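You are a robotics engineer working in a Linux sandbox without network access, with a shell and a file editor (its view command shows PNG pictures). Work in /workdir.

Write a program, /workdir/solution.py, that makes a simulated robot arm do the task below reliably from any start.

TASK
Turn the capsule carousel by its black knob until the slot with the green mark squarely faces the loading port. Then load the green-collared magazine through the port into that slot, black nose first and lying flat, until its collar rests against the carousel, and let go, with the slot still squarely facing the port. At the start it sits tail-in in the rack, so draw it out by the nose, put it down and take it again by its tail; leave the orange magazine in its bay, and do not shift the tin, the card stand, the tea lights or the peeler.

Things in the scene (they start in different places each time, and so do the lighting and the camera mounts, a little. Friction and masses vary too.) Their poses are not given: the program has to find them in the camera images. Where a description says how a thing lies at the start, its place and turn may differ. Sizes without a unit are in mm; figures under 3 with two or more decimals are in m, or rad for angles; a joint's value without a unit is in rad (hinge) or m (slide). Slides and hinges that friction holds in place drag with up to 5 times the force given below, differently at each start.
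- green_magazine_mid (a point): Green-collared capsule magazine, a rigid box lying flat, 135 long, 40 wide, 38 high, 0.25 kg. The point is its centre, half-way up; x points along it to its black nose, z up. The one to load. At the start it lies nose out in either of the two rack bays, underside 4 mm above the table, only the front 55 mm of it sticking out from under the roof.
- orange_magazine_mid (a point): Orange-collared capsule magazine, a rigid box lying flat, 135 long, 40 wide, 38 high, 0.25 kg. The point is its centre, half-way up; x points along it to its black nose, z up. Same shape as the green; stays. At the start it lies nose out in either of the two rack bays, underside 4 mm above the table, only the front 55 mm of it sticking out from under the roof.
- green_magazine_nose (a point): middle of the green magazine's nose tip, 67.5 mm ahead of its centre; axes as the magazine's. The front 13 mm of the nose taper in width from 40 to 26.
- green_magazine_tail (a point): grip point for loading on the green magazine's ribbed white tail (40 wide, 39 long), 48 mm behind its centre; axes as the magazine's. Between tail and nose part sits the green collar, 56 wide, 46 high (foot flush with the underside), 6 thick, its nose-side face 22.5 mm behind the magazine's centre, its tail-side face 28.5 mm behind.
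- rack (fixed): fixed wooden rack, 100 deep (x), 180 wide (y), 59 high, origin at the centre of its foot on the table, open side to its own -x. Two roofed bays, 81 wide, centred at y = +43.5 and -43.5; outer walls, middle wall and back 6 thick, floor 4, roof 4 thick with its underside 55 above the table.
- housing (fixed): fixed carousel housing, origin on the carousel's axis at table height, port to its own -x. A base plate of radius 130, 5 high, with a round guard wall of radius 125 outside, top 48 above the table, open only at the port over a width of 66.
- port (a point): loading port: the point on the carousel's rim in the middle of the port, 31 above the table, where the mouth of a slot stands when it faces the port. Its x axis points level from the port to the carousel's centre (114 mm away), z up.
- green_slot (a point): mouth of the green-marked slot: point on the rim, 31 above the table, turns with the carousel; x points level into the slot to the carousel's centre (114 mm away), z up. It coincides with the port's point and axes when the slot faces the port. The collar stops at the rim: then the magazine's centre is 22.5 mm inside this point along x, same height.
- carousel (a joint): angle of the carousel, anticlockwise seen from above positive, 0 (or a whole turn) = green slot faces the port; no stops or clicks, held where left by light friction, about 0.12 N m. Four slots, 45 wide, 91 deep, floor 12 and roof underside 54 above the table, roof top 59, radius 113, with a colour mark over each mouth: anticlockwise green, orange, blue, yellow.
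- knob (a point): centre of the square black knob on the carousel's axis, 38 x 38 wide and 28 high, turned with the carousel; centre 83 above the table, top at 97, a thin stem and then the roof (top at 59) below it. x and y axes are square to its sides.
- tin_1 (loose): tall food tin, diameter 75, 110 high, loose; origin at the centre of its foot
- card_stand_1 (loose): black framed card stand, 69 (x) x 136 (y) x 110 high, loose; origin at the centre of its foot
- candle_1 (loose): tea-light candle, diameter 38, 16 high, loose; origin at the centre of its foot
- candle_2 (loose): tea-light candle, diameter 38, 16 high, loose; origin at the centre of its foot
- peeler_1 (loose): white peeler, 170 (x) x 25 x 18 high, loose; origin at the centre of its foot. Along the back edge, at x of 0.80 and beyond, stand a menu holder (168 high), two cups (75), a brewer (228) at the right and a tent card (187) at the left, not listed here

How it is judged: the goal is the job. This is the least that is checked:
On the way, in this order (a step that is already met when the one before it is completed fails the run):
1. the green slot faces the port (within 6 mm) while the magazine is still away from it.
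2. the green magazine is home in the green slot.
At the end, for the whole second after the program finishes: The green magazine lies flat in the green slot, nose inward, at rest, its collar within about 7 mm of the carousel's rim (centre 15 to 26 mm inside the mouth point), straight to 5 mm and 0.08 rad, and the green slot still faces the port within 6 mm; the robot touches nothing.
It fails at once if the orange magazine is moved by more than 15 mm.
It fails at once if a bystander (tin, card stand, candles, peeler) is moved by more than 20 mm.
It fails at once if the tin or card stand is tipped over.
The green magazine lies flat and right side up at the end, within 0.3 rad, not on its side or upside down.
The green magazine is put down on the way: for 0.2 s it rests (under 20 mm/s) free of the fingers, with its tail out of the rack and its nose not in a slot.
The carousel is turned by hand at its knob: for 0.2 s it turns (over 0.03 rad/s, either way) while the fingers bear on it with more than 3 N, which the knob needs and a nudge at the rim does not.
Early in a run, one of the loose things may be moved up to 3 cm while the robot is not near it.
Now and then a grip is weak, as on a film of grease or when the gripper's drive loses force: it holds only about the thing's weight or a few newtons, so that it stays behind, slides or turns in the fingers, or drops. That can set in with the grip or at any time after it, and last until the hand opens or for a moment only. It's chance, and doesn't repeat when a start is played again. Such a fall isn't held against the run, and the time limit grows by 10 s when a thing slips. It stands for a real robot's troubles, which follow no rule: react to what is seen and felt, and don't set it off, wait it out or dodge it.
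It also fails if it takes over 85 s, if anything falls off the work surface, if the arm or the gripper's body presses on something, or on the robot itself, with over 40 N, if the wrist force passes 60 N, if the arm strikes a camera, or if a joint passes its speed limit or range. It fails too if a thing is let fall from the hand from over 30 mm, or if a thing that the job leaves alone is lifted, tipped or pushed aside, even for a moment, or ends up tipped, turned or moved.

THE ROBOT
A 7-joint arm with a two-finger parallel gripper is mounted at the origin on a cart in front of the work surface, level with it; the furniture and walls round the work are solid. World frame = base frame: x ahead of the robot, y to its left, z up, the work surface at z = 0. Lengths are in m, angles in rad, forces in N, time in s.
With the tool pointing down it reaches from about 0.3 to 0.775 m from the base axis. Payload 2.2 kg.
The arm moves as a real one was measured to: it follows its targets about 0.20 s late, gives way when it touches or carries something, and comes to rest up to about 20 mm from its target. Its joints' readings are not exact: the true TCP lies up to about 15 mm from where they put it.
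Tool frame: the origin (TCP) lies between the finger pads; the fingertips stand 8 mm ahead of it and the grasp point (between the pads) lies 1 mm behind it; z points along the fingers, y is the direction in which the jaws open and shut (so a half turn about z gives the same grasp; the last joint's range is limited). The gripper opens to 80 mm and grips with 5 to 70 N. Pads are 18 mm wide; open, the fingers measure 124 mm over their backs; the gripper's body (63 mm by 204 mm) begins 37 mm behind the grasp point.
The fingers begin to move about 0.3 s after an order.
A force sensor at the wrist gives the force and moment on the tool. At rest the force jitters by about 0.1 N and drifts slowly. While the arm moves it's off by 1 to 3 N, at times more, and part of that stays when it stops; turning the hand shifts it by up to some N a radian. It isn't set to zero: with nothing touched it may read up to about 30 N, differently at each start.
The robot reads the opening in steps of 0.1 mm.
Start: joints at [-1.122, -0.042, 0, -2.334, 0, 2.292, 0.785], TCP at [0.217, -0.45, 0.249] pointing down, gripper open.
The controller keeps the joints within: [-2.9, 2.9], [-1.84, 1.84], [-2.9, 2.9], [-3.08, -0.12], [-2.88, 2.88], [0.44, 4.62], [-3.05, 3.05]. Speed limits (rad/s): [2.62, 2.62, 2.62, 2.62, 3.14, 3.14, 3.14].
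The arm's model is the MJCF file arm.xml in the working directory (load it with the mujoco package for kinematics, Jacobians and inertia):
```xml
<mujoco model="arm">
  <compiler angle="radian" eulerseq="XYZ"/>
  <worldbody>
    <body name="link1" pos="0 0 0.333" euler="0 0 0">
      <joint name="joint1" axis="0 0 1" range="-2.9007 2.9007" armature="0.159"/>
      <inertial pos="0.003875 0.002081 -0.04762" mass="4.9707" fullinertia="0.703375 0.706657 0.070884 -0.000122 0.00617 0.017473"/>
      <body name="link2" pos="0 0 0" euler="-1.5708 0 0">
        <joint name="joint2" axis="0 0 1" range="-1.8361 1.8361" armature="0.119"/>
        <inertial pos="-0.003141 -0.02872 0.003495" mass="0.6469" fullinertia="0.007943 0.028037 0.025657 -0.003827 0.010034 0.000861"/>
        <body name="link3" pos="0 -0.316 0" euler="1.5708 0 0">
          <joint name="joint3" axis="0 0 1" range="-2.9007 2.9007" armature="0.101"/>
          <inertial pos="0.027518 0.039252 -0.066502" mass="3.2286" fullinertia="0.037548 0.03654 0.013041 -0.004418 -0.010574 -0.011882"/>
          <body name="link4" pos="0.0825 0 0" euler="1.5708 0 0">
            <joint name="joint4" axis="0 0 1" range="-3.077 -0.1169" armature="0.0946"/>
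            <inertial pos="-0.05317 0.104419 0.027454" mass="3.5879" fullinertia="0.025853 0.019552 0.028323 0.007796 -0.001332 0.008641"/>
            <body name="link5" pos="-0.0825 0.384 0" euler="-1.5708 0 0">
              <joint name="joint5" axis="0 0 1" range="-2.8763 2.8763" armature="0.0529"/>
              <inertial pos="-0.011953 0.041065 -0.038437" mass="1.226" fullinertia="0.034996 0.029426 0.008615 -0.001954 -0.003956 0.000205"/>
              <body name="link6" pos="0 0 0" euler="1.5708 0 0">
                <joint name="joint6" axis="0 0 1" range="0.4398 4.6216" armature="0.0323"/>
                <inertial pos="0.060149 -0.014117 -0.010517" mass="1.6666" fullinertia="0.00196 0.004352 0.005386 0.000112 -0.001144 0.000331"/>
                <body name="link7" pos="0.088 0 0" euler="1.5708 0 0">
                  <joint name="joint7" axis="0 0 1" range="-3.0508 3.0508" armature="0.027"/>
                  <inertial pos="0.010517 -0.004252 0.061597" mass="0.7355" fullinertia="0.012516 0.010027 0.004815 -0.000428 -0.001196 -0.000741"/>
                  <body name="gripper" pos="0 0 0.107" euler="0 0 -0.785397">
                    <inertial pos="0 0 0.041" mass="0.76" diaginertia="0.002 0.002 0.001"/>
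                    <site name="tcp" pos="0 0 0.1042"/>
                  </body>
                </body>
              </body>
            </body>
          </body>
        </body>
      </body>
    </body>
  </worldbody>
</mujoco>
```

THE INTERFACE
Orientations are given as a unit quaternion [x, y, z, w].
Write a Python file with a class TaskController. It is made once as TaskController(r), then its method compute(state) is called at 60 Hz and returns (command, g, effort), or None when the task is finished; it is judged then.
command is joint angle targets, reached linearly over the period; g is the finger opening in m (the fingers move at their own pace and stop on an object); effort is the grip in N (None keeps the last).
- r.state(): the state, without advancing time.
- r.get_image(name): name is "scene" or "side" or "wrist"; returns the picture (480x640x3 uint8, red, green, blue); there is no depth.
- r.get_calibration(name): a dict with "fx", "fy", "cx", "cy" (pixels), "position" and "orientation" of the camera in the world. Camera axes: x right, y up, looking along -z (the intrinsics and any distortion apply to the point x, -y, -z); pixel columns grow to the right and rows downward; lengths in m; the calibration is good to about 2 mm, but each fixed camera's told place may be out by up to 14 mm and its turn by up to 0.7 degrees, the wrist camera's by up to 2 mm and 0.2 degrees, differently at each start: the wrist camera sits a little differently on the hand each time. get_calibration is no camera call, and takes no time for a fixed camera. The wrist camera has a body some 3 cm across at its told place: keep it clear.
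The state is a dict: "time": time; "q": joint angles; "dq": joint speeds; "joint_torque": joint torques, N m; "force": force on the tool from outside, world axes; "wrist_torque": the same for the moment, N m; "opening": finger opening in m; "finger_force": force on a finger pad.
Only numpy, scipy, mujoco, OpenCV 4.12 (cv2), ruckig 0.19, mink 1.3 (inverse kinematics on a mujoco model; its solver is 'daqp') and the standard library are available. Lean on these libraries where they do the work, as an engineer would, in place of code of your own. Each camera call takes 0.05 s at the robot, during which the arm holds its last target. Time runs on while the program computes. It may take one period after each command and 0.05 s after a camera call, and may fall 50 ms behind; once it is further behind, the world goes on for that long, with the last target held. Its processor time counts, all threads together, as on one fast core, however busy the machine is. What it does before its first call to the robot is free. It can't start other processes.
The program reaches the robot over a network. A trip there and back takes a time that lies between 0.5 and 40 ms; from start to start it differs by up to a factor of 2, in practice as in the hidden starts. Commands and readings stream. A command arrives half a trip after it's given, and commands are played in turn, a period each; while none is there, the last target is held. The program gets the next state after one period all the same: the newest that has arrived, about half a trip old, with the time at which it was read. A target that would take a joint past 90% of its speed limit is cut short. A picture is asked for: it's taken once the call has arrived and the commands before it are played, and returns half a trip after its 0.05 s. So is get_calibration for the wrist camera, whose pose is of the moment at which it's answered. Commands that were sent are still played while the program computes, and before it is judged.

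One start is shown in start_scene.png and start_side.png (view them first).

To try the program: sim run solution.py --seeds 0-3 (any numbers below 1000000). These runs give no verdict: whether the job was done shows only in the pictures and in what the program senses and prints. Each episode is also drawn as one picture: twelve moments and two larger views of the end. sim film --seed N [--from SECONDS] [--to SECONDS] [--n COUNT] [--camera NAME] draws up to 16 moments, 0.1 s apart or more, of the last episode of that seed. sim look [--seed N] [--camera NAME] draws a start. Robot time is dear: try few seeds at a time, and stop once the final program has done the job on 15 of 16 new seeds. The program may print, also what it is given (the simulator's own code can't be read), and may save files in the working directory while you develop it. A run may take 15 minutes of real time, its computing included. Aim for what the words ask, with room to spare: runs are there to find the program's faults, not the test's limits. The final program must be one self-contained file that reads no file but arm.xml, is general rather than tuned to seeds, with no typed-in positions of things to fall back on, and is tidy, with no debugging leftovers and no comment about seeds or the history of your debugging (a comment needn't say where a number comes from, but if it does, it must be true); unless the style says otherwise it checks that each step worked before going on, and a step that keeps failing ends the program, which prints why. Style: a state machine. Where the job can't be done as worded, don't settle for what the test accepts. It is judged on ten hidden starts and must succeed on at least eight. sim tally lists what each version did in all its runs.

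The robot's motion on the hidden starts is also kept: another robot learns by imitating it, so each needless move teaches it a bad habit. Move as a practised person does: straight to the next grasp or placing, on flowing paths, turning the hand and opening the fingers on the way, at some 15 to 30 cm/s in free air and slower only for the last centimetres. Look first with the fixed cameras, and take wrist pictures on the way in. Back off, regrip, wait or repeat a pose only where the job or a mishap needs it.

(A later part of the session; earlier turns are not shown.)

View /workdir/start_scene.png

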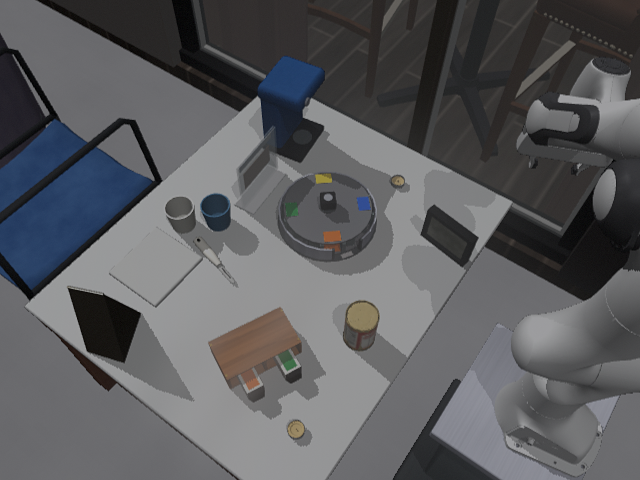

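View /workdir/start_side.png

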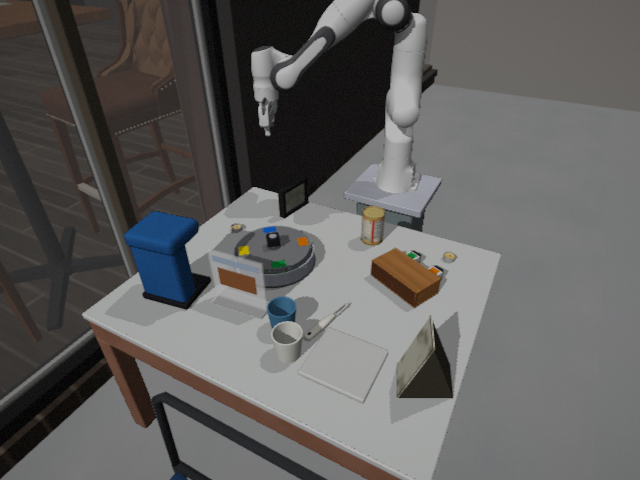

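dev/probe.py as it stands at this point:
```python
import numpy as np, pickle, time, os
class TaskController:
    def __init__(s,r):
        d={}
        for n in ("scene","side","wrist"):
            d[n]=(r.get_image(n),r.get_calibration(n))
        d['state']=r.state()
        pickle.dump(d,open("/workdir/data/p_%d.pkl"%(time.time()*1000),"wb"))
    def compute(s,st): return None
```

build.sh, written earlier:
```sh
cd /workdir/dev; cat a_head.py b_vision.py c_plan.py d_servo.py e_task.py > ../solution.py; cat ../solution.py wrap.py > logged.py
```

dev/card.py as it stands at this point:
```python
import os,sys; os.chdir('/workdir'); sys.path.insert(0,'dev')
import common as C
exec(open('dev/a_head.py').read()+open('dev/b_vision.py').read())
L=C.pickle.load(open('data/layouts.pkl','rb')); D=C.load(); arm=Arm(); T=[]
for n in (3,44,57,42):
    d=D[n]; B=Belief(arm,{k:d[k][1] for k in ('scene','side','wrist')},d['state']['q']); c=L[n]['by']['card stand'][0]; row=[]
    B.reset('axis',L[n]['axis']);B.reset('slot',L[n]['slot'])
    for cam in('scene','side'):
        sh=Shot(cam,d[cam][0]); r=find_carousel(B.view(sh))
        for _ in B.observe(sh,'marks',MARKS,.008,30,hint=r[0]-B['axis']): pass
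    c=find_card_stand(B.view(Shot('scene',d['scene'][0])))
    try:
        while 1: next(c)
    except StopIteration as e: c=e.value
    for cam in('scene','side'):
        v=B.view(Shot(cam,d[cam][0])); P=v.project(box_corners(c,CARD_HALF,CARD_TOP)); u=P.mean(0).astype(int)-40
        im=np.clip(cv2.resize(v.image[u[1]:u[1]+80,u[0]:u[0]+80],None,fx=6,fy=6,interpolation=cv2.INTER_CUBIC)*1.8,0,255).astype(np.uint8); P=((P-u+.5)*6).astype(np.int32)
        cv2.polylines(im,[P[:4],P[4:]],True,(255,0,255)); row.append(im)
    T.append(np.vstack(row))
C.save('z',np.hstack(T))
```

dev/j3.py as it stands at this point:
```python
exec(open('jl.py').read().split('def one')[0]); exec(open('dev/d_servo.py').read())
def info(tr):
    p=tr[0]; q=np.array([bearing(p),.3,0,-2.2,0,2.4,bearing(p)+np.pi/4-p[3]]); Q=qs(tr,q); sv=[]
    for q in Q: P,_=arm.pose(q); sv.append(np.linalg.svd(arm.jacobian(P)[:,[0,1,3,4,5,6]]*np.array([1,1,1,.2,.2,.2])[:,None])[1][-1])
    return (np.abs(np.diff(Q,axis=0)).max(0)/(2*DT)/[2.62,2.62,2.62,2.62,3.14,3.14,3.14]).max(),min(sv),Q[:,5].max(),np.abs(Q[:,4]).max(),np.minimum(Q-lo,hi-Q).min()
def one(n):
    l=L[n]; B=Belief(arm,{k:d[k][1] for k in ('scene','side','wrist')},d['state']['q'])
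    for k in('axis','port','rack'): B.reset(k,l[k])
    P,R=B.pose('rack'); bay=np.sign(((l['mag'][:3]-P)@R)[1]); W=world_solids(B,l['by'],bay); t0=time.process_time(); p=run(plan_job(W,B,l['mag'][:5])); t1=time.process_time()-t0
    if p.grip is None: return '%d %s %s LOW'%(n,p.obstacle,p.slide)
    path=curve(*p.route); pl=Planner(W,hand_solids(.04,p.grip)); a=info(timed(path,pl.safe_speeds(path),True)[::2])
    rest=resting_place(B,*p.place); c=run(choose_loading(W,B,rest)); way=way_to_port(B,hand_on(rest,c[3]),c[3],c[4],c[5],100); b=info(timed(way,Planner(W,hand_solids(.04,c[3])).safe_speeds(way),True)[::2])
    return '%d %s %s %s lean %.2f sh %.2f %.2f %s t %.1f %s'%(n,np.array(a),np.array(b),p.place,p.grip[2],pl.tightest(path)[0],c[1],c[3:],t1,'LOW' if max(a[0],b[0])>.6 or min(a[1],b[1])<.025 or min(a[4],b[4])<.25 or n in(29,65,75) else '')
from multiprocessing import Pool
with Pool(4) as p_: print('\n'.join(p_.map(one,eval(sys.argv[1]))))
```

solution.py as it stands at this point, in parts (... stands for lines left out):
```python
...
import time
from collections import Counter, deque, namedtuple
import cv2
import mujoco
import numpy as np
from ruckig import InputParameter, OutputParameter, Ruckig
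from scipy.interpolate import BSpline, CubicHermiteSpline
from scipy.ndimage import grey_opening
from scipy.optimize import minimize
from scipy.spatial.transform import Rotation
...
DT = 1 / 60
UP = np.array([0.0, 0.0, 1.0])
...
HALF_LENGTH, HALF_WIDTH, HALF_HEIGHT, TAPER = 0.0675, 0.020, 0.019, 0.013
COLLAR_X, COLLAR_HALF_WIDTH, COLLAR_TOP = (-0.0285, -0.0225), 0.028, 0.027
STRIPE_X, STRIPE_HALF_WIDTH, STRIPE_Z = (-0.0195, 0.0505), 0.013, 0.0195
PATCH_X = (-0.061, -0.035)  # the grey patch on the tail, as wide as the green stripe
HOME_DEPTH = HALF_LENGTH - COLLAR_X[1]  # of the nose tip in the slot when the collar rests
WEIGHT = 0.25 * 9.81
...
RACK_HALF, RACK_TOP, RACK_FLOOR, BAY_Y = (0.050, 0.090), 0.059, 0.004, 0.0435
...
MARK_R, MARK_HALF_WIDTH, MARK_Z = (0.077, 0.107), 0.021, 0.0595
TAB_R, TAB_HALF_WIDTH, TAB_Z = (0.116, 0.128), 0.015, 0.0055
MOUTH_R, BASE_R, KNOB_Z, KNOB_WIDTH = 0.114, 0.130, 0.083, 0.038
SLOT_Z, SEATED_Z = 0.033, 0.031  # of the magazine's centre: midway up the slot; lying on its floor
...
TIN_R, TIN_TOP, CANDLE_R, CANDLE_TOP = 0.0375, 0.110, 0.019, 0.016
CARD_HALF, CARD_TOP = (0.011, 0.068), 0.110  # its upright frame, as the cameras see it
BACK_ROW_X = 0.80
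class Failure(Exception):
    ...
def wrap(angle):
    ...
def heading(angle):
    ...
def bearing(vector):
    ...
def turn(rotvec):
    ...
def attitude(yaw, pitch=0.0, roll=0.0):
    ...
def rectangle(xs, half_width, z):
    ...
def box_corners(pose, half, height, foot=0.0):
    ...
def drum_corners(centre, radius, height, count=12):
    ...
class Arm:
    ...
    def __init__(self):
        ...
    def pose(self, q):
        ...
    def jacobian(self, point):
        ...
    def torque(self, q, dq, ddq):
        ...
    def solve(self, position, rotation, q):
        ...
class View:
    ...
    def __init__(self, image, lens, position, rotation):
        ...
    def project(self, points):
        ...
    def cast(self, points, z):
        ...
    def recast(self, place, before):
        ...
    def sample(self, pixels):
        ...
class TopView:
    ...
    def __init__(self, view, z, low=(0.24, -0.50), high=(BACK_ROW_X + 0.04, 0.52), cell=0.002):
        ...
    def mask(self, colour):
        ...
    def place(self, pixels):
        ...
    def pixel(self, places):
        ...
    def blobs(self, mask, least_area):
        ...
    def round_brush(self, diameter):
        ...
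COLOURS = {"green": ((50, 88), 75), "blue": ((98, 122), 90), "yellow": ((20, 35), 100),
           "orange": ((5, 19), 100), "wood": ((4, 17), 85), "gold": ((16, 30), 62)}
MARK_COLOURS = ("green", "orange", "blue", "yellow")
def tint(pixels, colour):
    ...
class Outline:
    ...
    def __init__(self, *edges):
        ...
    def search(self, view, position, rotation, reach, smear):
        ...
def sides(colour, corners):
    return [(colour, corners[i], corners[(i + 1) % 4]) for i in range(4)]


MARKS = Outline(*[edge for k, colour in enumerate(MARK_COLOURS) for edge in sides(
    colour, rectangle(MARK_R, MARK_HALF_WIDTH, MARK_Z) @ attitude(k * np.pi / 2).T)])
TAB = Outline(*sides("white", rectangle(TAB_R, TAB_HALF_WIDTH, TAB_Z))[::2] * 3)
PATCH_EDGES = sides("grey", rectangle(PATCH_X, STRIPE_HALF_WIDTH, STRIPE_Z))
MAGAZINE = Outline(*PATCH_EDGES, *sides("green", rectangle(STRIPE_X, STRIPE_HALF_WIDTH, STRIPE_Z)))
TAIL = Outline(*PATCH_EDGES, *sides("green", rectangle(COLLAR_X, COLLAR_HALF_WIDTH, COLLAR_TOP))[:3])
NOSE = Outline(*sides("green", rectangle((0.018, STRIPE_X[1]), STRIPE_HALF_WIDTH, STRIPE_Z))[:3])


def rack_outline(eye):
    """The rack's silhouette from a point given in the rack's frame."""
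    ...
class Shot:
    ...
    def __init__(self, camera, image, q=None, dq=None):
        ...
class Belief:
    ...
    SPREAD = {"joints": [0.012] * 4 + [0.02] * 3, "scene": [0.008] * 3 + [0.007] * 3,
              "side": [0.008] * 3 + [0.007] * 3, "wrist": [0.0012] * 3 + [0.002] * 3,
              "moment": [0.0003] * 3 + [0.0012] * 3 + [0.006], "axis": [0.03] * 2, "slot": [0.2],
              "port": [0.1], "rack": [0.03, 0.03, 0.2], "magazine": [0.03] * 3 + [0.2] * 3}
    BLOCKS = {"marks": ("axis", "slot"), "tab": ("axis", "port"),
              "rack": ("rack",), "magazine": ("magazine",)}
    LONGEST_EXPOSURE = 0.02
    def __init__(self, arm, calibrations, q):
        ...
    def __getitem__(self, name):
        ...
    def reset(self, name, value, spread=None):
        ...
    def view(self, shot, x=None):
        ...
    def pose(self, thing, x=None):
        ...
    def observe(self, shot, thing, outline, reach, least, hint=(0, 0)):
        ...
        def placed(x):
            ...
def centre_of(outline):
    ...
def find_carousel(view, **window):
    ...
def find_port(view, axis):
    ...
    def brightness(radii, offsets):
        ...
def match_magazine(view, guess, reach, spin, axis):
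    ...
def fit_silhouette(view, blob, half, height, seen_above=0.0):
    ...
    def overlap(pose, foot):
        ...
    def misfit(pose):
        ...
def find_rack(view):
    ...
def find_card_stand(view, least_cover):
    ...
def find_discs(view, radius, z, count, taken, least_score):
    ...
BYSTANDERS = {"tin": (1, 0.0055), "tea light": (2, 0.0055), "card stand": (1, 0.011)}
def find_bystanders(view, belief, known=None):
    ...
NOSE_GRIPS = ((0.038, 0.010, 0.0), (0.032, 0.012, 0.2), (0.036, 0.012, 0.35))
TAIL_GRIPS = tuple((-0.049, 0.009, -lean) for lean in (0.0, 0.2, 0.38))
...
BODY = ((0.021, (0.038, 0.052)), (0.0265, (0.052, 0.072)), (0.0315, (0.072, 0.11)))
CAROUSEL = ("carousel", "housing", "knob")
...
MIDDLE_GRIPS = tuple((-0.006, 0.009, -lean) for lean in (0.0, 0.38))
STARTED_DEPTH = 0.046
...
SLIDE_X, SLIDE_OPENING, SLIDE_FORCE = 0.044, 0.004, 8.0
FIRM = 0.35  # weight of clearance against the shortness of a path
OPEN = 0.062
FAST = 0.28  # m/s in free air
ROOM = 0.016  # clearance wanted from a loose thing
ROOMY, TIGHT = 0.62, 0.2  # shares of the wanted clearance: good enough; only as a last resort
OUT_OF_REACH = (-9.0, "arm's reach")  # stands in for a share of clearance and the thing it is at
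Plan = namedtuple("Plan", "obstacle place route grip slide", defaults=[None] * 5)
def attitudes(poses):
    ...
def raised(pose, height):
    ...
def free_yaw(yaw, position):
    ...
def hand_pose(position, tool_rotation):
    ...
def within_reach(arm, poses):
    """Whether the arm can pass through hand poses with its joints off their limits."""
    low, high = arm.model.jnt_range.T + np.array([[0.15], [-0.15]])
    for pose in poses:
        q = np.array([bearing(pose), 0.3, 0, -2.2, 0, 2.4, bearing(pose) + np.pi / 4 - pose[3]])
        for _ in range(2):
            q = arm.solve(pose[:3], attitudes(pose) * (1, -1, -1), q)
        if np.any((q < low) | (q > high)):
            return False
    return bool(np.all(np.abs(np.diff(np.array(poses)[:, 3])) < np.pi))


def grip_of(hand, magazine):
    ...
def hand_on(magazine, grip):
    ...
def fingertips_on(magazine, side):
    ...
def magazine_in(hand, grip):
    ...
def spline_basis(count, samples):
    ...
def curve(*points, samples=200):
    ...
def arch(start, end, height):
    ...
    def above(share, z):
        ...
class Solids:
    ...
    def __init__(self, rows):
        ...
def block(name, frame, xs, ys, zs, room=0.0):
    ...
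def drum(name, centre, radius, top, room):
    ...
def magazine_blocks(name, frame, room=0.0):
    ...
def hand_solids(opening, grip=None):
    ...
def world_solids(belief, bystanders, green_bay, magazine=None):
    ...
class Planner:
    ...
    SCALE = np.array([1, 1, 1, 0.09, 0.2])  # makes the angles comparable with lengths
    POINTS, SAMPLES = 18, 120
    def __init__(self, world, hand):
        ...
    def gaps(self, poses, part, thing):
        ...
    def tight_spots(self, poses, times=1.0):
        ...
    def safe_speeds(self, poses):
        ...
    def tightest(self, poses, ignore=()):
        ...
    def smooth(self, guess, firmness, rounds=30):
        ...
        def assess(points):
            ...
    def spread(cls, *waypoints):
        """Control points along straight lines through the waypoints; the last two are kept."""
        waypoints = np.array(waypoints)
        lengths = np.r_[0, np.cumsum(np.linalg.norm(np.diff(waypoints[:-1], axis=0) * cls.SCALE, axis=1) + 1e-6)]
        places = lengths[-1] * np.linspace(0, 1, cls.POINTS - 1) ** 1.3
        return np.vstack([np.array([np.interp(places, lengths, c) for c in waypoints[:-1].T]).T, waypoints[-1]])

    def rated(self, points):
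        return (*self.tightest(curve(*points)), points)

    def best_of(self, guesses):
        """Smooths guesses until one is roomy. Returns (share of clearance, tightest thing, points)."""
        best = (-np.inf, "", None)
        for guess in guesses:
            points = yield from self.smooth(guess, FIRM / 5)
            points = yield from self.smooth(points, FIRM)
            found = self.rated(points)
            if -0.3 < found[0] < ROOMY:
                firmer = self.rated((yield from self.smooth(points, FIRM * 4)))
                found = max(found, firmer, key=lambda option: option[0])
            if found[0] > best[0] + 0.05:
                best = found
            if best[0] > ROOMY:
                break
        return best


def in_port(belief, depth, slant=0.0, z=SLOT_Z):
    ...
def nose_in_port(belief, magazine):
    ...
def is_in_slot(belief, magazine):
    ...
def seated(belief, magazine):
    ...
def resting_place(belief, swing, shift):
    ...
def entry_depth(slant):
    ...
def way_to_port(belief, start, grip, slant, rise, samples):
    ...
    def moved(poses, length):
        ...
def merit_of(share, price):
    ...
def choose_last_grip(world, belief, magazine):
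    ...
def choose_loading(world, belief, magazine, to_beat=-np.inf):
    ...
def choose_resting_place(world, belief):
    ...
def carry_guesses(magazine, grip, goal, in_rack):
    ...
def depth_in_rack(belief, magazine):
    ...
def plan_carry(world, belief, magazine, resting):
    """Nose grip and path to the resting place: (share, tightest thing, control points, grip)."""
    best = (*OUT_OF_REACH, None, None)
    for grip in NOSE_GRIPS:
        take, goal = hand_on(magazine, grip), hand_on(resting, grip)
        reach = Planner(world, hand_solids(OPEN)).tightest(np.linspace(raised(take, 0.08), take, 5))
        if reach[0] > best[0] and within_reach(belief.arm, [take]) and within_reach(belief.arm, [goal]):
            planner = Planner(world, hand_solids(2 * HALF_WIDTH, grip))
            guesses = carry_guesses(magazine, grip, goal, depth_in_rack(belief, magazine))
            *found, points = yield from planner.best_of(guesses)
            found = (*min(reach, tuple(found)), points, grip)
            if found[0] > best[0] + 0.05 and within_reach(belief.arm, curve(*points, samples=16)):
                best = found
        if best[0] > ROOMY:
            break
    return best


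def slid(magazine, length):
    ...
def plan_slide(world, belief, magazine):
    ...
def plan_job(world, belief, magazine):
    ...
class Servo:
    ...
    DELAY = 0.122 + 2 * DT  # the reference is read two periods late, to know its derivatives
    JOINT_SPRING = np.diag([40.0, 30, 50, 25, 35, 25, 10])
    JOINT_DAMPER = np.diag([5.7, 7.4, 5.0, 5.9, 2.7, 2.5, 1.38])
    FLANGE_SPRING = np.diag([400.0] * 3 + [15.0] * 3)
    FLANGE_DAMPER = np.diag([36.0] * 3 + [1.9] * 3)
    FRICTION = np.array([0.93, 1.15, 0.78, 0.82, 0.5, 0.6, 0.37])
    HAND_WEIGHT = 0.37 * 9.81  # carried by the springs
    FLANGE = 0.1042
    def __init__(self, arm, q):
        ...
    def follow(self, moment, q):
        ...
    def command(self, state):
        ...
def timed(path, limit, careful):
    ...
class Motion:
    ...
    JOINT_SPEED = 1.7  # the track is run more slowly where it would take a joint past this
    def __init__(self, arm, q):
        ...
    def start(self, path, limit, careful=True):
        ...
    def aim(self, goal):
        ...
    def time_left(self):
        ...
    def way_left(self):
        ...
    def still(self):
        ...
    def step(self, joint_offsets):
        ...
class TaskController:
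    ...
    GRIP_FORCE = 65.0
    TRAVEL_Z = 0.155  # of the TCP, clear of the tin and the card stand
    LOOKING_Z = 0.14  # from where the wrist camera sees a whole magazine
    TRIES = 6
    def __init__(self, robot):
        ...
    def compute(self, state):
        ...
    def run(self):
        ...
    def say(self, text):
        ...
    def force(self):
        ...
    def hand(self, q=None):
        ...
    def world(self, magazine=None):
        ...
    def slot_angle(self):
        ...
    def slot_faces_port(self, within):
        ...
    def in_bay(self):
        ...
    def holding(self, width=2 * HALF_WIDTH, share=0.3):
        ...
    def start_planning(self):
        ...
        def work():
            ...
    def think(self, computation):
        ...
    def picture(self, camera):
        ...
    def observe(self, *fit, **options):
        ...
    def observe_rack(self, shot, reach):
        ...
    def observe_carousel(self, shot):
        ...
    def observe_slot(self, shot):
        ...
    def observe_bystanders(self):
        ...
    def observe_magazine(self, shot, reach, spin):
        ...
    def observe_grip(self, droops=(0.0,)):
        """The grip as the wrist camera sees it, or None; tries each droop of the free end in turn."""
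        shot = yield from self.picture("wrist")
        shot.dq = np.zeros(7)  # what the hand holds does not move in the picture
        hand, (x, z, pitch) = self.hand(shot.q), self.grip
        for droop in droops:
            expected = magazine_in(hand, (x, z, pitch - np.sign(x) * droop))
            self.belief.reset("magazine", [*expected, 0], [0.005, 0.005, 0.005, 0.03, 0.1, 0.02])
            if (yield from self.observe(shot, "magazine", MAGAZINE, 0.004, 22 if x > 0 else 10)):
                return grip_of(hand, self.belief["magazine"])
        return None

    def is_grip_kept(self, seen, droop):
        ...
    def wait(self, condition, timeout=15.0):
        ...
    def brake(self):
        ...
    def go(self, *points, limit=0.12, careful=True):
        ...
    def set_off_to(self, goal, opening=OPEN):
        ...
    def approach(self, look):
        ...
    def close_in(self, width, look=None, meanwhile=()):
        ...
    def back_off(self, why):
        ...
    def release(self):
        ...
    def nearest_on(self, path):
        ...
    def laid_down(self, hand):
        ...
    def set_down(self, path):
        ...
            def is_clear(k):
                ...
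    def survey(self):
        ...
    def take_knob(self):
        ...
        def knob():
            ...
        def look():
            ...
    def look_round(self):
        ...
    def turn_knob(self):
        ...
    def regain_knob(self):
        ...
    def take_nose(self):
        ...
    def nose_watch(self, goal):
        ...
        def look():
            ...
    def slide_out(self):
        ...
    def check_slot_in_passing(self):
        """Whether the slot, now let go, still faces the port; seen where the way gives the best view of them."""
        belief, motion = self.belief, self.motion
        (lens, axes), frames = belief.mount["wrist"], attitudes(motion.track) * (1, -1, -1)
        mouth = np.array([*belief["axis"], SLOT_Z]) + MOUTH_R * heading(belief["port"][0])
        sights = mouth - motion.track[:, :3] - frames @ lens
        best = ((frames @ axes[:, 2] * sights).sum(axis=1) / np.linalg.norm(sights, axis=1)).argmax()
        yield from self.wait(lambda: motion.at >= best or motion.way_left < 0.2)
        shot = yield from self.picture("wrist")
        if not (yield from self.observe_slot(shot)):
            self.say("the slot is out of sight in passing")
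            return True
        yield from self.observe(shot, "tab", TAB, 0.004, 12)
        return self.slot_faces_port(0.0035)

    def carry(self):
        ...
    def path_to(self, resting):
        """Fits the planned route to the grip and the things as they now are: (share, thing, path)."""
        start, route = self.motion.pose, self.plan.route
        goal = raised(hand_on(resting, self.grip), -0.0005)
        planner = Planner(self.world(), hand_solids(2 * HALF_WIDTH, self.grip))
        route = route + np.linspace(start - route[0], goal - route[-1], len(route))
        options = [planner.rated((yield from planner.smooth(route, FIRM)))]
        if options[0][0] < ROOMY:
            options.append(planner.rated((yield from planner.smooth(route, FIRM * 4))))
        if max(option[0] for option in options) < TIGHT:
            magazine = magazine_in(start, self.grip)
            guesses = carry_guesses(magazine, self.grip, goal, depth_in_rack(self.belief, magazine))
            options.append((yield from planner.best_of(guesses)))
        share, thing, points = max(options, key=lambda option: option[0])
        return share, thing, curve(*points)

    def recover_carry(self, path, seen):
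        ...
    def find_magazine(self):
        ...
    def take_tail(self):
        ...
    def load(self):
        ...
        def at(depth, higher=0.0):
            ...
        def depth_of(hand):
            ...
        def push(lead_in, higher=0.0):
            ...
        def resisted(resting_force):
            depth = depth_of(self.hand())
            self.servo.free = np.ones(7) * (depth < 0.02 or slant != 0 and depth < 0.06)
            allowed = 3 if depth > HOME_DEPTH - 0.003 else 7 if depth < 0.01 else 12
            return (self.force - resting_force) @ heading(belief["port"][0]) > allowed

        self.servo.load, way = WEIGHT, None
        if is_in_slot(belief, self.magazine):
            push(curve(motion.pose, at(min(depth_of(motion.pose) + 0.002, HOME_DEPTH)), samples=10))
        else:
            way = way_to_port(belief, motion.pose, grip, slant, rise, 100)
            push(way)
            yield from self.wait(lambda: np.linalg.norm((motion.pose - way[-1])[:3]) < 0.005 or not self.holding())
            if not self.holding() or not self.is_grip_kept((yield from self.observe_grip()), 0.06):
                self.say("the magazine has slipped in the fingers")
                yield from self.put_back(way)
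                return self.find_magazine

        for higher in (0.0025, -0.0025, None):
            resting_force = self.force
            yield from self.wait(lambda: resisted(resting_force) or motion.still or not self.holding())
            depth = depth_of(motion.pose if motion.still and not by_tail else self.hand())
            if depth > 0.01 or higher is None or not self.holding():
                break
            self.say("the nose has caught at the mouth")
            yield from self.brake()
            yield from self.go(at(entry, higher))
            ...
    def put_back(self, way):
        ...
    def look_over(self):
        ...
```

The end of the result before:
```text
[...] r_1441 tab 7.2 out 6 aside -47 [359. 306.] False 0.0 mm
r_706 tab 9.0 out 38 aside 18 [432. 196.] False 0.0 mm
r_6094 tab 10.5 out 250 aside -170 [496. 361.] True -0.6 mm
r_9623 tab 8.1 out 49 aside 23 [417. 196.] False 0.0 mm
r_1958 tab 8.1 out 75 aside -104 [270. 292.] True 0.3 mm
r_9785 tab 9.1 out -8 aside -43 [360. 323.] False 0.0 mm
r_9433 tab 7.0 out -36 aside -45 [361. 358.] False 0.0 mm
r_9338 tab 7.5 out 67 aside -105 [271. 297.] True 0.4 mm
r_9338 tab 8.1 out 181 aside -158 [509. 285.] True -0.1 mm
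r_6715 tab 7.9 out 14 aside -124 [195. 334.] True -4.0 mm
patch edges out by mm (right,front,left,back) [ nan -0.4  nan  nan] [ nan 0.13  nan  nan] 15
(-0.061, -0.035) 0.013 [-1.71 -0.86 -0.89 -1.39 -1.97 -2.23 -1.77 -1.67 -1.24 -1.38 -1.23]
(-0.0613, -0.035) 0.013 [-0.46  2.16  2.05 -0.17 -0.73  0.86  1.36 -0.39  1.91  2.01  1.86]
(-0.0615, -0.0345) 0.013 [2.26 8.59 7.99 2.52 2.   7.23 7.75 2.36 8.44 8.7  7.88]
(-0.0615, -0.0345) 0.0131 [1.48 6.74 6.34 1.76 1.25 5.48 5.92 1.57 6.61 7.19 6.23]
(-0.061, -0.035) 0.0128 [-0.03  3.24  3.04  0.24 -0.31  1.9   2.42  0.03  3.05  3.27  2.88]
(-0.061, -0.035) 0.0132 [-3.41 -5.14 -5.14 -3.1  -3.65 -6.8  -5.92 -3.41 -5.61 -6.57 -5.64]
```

```bash
cd /workdir/dev; python - <<'E'
s=open('e_task.py').read()
s=s.replace('''        yield from self.observe(shot, "tab", TAB, 0.004, 12)
        return self.slot''','''        if (belief.view(shot).position[:2] - belief["axis"]) @ heading(belief["port"][0])[:2] > 0.06:
            yield from self.observe(shot, "tab", TAB, 0.004, 12)  # from further in, the carousel hides it
        return self.slot''')
s=s.replace('''                return grip_of(hand, self.belief["magazine"])
''','''                seen = self.belief["magazine"][:5] + (0, 0, 0, 0, PATCH_TILT * (x < COLLAR_X[0]))
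                return grip_of(hand, seen)
''')
s=s.replace("self.observe_grip()), 0.06)","self.observe_grip()), 0.028)")
open('e_task.py','w').write(s)
s=open('b_vision.py').read()
s=s.replace('''MAGAZINE = Outline(''','''PATCH_TILT = 0.015  # how much nose-up a level magazine reads when only its patch is in view
MAGAZINE = Outline(''')
open('b_vision.py','w').write(s)
E
sh build.sh; cd ..; awk 'length>120{print FNR}' solution.py; grep -n "0.028)" solution.py; md5sum solution.py; sim run solution.py --seeds 500-505 | grep -v -e survey -e 'printed' -e take_knob -e drawn; sim tally | tail -1
```

```text
1785:            if not self.holding() or not self.is_grip_kept((yield from self.observe_grip()), 0.028):
1799:            if not self.is_grip_kept((yield from self.observe_grip()), 0.028):
44f5eef6a2ebaf7b9c9ea33a260e5f01  solution.py
seed 500: ran (28.87 s)
  peaks (forces smoothed over 0.04 s; joint_speed as a share of its limit): {'wrist_N': 8.54, 'joint_speed': 0.64}
      4.7 s  turn_knob
      7.9 s  the green slot is -1.3 mm from the port
      8.5 s  take_nose
      9.6 s  the green slot is -1.3 mm from the port
     12.0 s  carry
     12.8 s  the magazine has slipped or caught
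     14.1 s  find_magazine
     14.2 s  take_nose
     15.2 s  carry
     18.9 s  find_magazine
     19.0 s  take_tail
     20.8 s  load
     21.1 s  the magazine has slipped in the fingers
     22.7 s  find_magazine
     22.8 s  take_tail
     23.4 s  load
     26.3 s  look_over
     27.6 s  the collar is 1.4 mm from the rim
     27.6 s  the green slot is -1.2 mm from the port
     27.6 s  done
seed 501: ran (23.39 s)
  peaks (forces smoothed over 0.04 s; joint_speed as a share of its limit): {'wrist_N': 9.25, 'joint_speed': 0.61}
      3.7 s  turn_knob
      6.0 s  the green slot is +0.8 mm from the port
      6.6 s  take_nose
      7.7 s  the green slot is +0.7 mm from the port
     10.2 s  carry
     11.8 s  the magazine has slipped or caught
     12.2 s  carry
     15.9 s  find_magazine
     16.0 s  take_tail
     17.8 s  load
     20.8 s  look_over
     22.1 s  the collar is 1.4 mm from the rim
     22.1 s  the green slot is +1.0 mm from the port
     22.1 s  done
seed 502: ran (10.51 s)
  peaks (forces smoothed over 0.04 s; joint_speed as a share of its limit): {'wrist_N': 7.61, 'joint_speed': 0.47}
      4.6 s  turn_knob
      7.9 s  the green slot is -2.2 mm from the port
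      8.4 s  the green slot is +0.3 mm from the port
      9.0 s  take_nose
      9.0 s  gave up: the arm's reach leaves no room to carry the magazine by its nose
seed 503: ran (34.28 s)
  peaks (forces smoothed over 0.04 s; joint_speed as a share of its limit): {'wrist_N': 12.51, 'joint_speed': 0.57}
      3.6 s  turn_knob
      5.7 s  the green slot is +1.7 mm from the port
      6.3 s  take_nose
      6.4 s  slide_out
     12.1 s  look_over
     13.3 s  take_tail
     13.4 s  take_nose
     16.5 s  carry
     16.7 s  the tin is in the way
     18.3 s  find_magazine
     18.4 s  take_tail
     18.5 s  take_nose
     20.0 s  carry
     20.3 s  the magazine has slipped or caught
     22.0 s  find_magazine
     22.1 s  take_tail
     22.2 s  take_nose
     23.0 s  carry
     26.8 s  find_magazine
     26.9 s  take_tail
     28.7 s  load
     31.7 s  look_over
     33.0 s  the collar is 1.2 mm from the rim
     33.0 s  the green slot is +0.9 mm from the port
     33.0 s  done
seed 504: ran (21.98 s)
  peaks (forces smoothed over 0.04 s; joint_speed as a share of its limit): {'wrist_N': 8.4, 'joint_speed': 0.57}
      3.5 s  turn_knob
      5.6 s  the green slot is +1.0 mm from the port
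      6.1 s  take_nose
      7.1 s  the green slot is +0.9 mm from the port
      9.9 s  carry
     14.5 s  find_magazine
     14.6 s  take_tail
     16.4 s  load
     19.4 s  look_over
     20.7 s  the collar is 1.3 mm from the rim
     20.7 s  the green slot is +0.8 mm from the port
     20.7 s  done
seed 505: ran (22.63 s)
  peaks (forces smoothed over 0.04 s; joint_speed as a share of its limit): {'wrist_N': 7.24, 'joint_speed': 0.51}
      3.6 s  turn_knob
      6.1 s  the green slot is +1.4 mm from the port
      6.7 s  take_nose
      7.7 s  the green slot is +0.9 mm from the port
     10.7 s  carry
     15.2 s  find_magazine
     15.3 s  take_tail
     17.1 s  load
     20.1 s  look_over
     21.3 s  the collar is 1.2 mm from the rim
     21.3 s  the green slot is +1.4 mm from the port
     21.3 s  done
6 run
version 16, solution.py as it stands: 6 runs, on seeds 500-505; peak wrist force 12 N, highest fall 0 mm, largest shift of a thing to be left alone 0 mm
```

```bash
cd /workdir; sim run dev/probe.py --seeds 502 | tail -1; sim run dev/probe.py --seeds 503 | tail -1; cd dev; python sv.py | tail -1 | cut -c1-90; cat > j4.py <<'E'
exec(open('tp.py').read().split('def one')[0]); lo,hi=arm.model.jnt_range.T; T=[]
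def qq(p):
    q=np.array([bearing(p),.3,0,-2.2,0,2.4,bearing(p)+np.pi/4-p[3]])
    for _ in range(2): q=arm.solve(p[:3],attitudes(p)*(1,-1,-1),q)
    return q
for n in eval(sys.argv[1]):
    l=L[n]; B=Belief(arm,{k:d[k][1] for k in ('scene','side','wrist')},d['state']['q']); print(l)
    for k in('axis','port','rack'): B.reset(k,l[k])
    P,R=B.pose('rack'); bay=np.sign(((l['mag'][:3]-P)@R)[1]); W=world_solids(B,l['by'],bay); m=l['mag'][:5]; p=run(plan_job(W,B,m)); print(p.obstacle,p.slide)
    if p.slide: m=slid(m,p.slide[1])
    a=run(choose_resting_place(W,B)); rest=resting_place(B,*a[2]); print(a)
    for g in NOSE_GRIPS:
        H=hand_solids(.04,g); r=run(Planner(W,H).best_of(carry_guesses(m,g,hand_on(rest,g),depth_in_rack(B,m)))); c=curve(*r[2],samples=16)
        print(g,r[:2],within_reach(arm,c),qq(c[0]),qq(c[-1]),[(k,qq(x)) for k,x in enumerate(c) if not within_reach(arm,[x])][:3]); T.append(draw(W,H,curve(*r[2])))
C.save('z',np.vstack([np.hstack(T[i:i+3]) for i in range(0,len(T),3)]))
E
python j4.py 67,68
```

View /workdir/pics/z.png

```text
1 run
1 run
93 0.02476700899999784 [(64, 'p'), (65, 'p'), (66, 'p'), (67, 'p'), (68, 'p'), (69, 'data/
{'axis': array([ 0.547, -0.131]), 'port': np.float64(2.4287909051146586), 'slot': np.float64(-0.7662871413523774), 'rack': array([0.524, 0.241, 0.239]), 'mag': array([0.478, 0.275, 0.023, 3.38 , 0.   , 0.   ]), 'by': {'tin': [array([0.421, 0.097])], 'tea light': [array([ 0.571, -0.359]), array([0.385, 0.362])], 'card stand': [array([ 0.475, -0.336,  2.099])]}, 'f': 'p'}
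None None
(0.6518767207639554, 'tin', (-0.25, -0.025))
(0.038, 0.01, 0.0) (0.8787963202772936, 'tin') False [ 0.543  0.474  0.    -2.318 -0.     2.791  1.089] [-0.079  0.321  0.    -2.665 -0.     2.986 -1.472] [(8, array([ 0.47 , -0.087,  0.   , -2.959,  0.022,  2.882,  0.214])), (9, array([ 0.378, -0.121,  0.   , -2.987,  0.046,  2.879, -0.027])), (10, array([ 0.264, -0.116,  0.   , -2.987,  0.073,  2.881, -0.31 ]))]
(0.032, 0.012, 0.2) (0.3497220116414215, 'tin') True [ 0.529  0.522  0.    -2.156  0.093  2.484  0.996] [-0.193  0.323  0.    -2.629 -1.168  2.999 -0.43 ] []
(0.036, 0.012, 0.35) (-0.2645591297977881, 'tin') False [ 0.517  0.571  0.    -2.047  0.124  2.276  0.967] [ 2.926  4.128  0.    -2.257  6.017  6.13  -5.045] [(15, array([ 2.926,  4.128,  0.   , -2.257,  6.017,  6.13 , -5.045]))]
{'axis': array([ 0.647, -0.184]), 'port': np.float64(2.4468944989150145), 'slot': np.float64(1.1071856189456422), 'rack': array([ 0.57 ,  0.243, -0.138]), 'mag': array([0.527, 0.205, 0.023, 3.003, 0.   , 0.   ]), 'by': {'tin': [array([0.425, 0.12 ])], 'tea light': [array([ 0.494, -0.407]), array([0.361, 0.313])], 'card stand': [array([ 0.382, -0.3  ,  2.037])]}, 'f': 'p'}
None (-1, np.float64(0.15))
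(1.0, '', (0.0, 0.0))
(0.038, 0.01, 0.0) (0.9313308724138627, 'tin') False [ 0.596  0.327  0.    -2.652 -0.     2.979  1.52 ] [-0.146  0.499  0.    -2.285 -0.     2.784 -1.808] [(5, array([ 0.313,  0.057,  0.   , -2.934,  0.07 ,  3.003,  0.04 ])), (6, array([ 0.245,  0.059,  0.   , -2.931,  0.068,  2.997, -0.218]))]
(0.032, 0.012, 0.2) (0.4771748865167466, 'tin') True [ 0.579  0.343  0.    -2.533  0.314  2.705  1.206] [-0.207  0.485  0.    -2.361 -0.671  2.991 -1.211] []
(0.036, 0.012, 0.35) (-0.14239829344364108, 'tin') False [ 0.546  0.373  0.    -2.453  0.379  2.516  1.127] [ -6.856   2.82    0.     -3.522  15.003  -0.063 -24.947] [(12, array([ 0.204,  0.519,  0.   , -2.19 , -3.95 ,  3.548,  2.73 ])), (13, array([ -7.784,   6.088,   0.   ,  -4.304,   3.943,   2.329, -13.478])), (14, array([-2.783, -1.364,  0.   , -3.681, -9.998,  2.686,  5.73 ]))]
```

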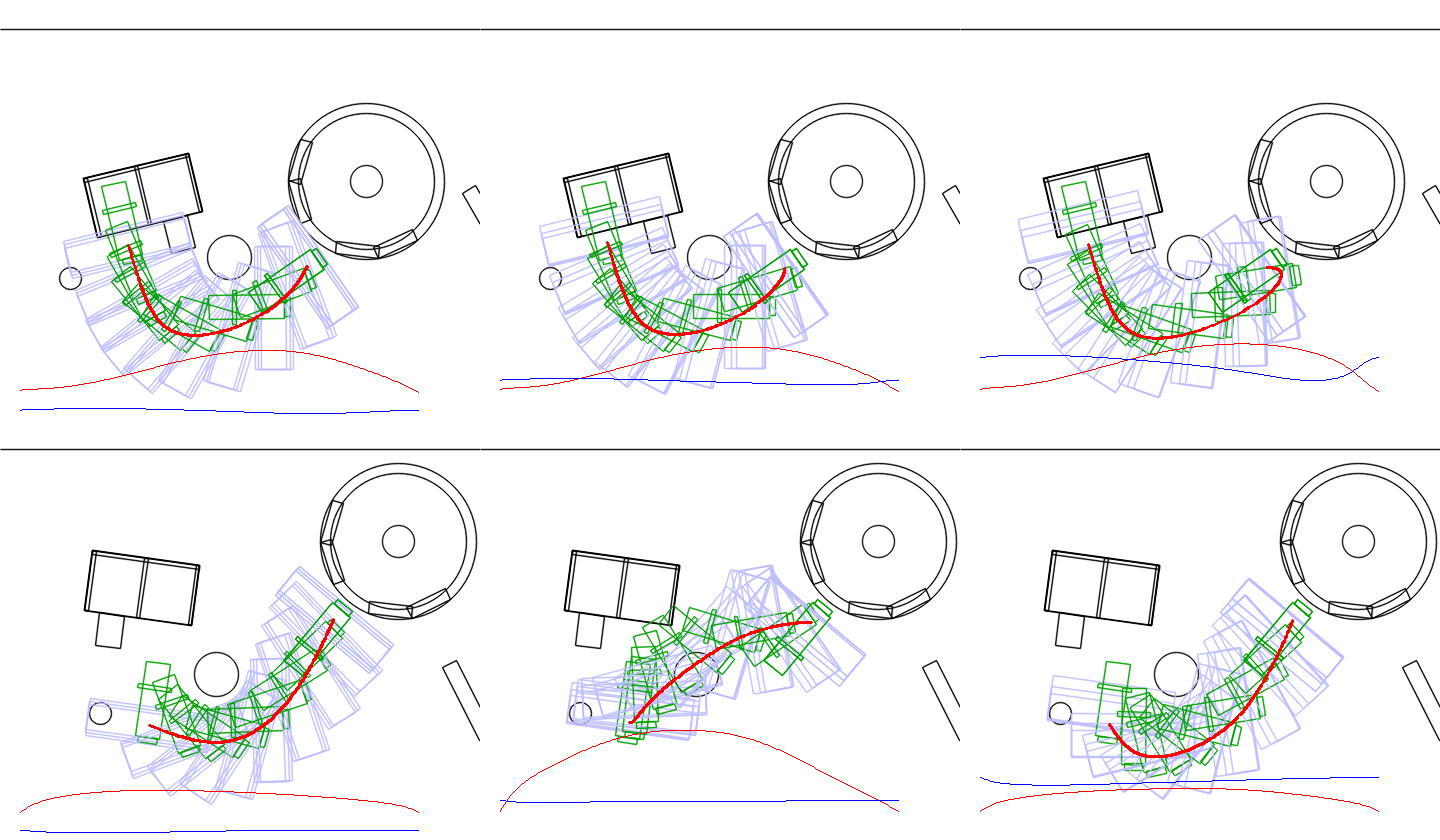

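```bash
cd /workdir/dev; python - <<'E'
s=open('c_plan.py').read()
s=s.replace('''    low, high = arm.model.jnt_range.T + np.array([[0.15], [-0.15]])
''','''    low, high = arm.model.jnt_range.T + np.outer((1, -1), (0.15, 0.15, 0.15, 0.07, 0.15, 0.15, 0.15))
''')
s=s.replace('''    def rated(self, points):
        return (*self.tightest(curve(*points)), points)

    def best_of(self, guesses):''','''    def rated(self, points, arm):
        feasible = within_reach(arm, curve(*points, samples=16))
        return (*(self.tightest(curve(*points)) if feasible else OUT_OF_REACH), points)

    def best_of(self, guesses, arm):''')
s=s.replace("found = self.rated(points)","found = self.rated(points, arm)").replace("self.rated((yield from self.smooth(points, FIRM * 4)))","self.rated((yield from self.smooth(points, FIRM * 4)), arm)")
s=s.replace("planner.best_of(guesses)","planner.best_of(guesses, belief.arm)").replace(" and within_reach(belief.arm, curve(*points, samples=16)):",":")
open('c_plan.py','w').write(s)
s=open('e_task.py').read()
s=s.replace("planner.smooth(route, FIRM)))]","planner.smooth(route, FIRM)), self.arm)]").replace("planner.smooth(route, FIRM * 4))))","planner.smooth(route, FIRM * 4)), self.arm))").replace("planner.best_of(guesses)","planner.best_of(guesses, self.arm)")
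open('e_task.py','w').write(s)
E
sh build.sh; grep -n "rated(\|best_of(" ../solution.py; sed -i 's/n in(29,65,75)/n in(67,68) or t1>1.5/' j3.py; python j3.py "range(len(L))" | grep LOW | cut -c1-190
```

```text
843:    def rated(self, points, arm):
847:    def best_of(self, guesses, arm):
853:            found = self.rated(points, arm)
855:                firmer = self.rated((yield from self.smooth(points, FIRM * 4)), arm)
1015:            *found, points = yield from planner.best_of(guesses, belief.arm)
1700:        options = [planner.rated((yield from planner.smooth(route, FIRM)), self.arm)]
1702:            options.append(planner.rated((yield from planner.smooth(route, FIRM * 4)), self.arm))
1706:            options.append((yield from planner.best_of(guesses, self.arm)))
3 the card stand leaves no room to bring the magazine into the port None LOW
11 [0.707 0.011 3.102 0.866 0.399] [0.149 0.088 2.427 0.473 0.644] (1.1, 0.025) lean 0.20 sh 0.70 0.41 ((-0.049, 0.009, -0.38), 0.12, 0.0) t 0.7 LOW
14 None (-1, np.float64(0.12000000000000002)) LOW
15 [0.724 0.043 2.84  0.572 0.605] [0.218 0.042 2.848 0.    0.672] (0.5, 0.025) lean 0.00 sh 0.85 1.00 ((-0.049, 0.009, -0.0), 0.12, 0.0) t 0.2 LOW
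22 [0.37  0.022 3.044 0.781 0.617] [0.07  0.027 2.962 0.    0.46 ] (0.0, 0.0) lean 0.20 sh 0.73 0.72 ((-0.049, 0.009, -0.0), 0.0, 0.0) t 0.7 LOW
29 [0.521 0.023 2.991 0.315 0.399] [0.145 0.066 2.614 0.636 0.422] (-0.25, -0.025) lean 0.00 sh 0.81 0.94 ((-0.049, 0.009, -0.38), -0.12, 0.0) t 0.2 LOW
34 [0.548 0.042 2.85  0.124 0.634] [0.076 0.021 3.003 0.    0.387] (0.0, 0.0) lean 0.00 sh 0.92 1.00 ((-0.049, 0.009, -0.0), 0.0, 0.0) t 0.1 LOW
35 the tin leaves no room to bring the magazine into the port None LOW
37 [0.451 0.031 2.93  0.041 0.456] [0.085 0.012 3.063 0.    0.281] (0.0, 0.0) lean 0.00 sh 0.92 1.00 ((-0.049, 0.009, -0.0), 0.0, 0.0) t 0.1 LOW
44 [0.461 0.046 2.818 0.023 0.725] [0.073 0.026 2.968 0.    0.449] (0.0, 0.0) lean 0.00 sh 0.05 0.05 ((-0.049, 0.009, -0.0), 0.0, 0.0) t 1.9 LOW
45 [0.486 0.043 2.841 0.03  0.193] [0.282 0.09  2.456 0.313 0.366] (0.8, -0.025) lean 0.00 sh 0.94 0.88 ((-0.049, 0.009, -0.38), 0.0, 0.06) t 0.3 LOW
53 the tin leaves no room to bring the magazine into the port None LOW
54 [0.496 0.04  2.867 0.005 0.62 ] [0.073 0.022 2.996 0.    0.399] (0.0, 0.0) lean 0.00 sh 1.00 1.00 ((-0.049, 0.009, -0.0), 0.0, 0.0) t 0.1 LOW
58 [0.582 0.007 3.134 0.663 0.598] [0.278 0.09  2.408 0.45  0.691] (0.8, 0.0) lean 0.20 sh 0.17 0.93 ((-0.049, 0.009, -0.38), 0.0, 0.06) t 1.3 LOW
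63 [0.471 0.054 2.758 0.126 0.628] [0.403 0.055 2.734 0.476 0.691] (-1.1, 0.025) lean 0.00 sh 0.46 0.46 ((-0.049, 0.009, -0.2), 0.0, 0.06) t 1.9 LOW
64 the card stand leaves no room to bring the magazine into the port None LOW
65 [0.568 0.018 3.026 0.169 0.29 ] [0.26  0.08  2.549 0.274 0.42 ] (0.8, -0.025) lean 0.00 sh 0.33 0.33 ((-0.006, 0.009, -0.38), 0.12, 0.06) t 1.0 LOW
66 the card stand leaves no room to bring the magazine into the port None LOW
67 [0.551 0.023 2.986 0.096 0.086] [0.122 0.072 2.573 0.578 0.515] (-0.25, -0.025) lean 0.00 sh 0.88 0.65 ((-0.006, 0.009, -0.38), -0.12, 0.0) t 0.2 LOW
68 None (-1, np.float64(0.15)) LOW
76 [0.54  0.011 3.102 0.844 0.404] [0.149 0.088 2.427 0.474 0.645] (1.1, 0.025) lean 0.20 sh 0.65 0.39 ((-0.049, 0.009, -0.38), 0.12, 0.0) t 0.7 LOW
78 [0.48  0.014 3.051 0.113 0.284] [0.173 0.066 2.618 0.628 0.403] (-0.5, -0.025) lean 0.00 sh 0.76 0.21 ((-0.006, 0.009, -0.38), -0.12, 0.0) t 0.2 LOW
80 [0.405 0.047 2.801 0.594 0.669] [0.196 0.047 2.81  0.    0.744] (-0.25, -0.025) lean 0.20 sh 0.52 0.46 ((-0.006, 0.009, -0.0), 0.0, 0.0) t 1.7 LOW
82 None (-1, np.float64(0.14)) LOW
86 None (-1, np.float64(0.14)) LOW
90 [0.536 0.018 3.026 0.14  0.29 ] [0.26  0.08  2.549 0.274 0.421] (0.8, -0.025) lean 0.00 sh 0.35 0.35 ((-0.006, 0.009, -0.38), 0.12, 0.06) t 1.3 LOW
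92 [0.489 0.013 3.057 0.144 0.286] [0.076 0.072 2.63  0.174 0.266] (0.25, 0.0) lean 0.00 sh 0.74 0.83 ((-0.049, 0.009, -0.38), 0.12, 0.0) t 0.2 LOW
```

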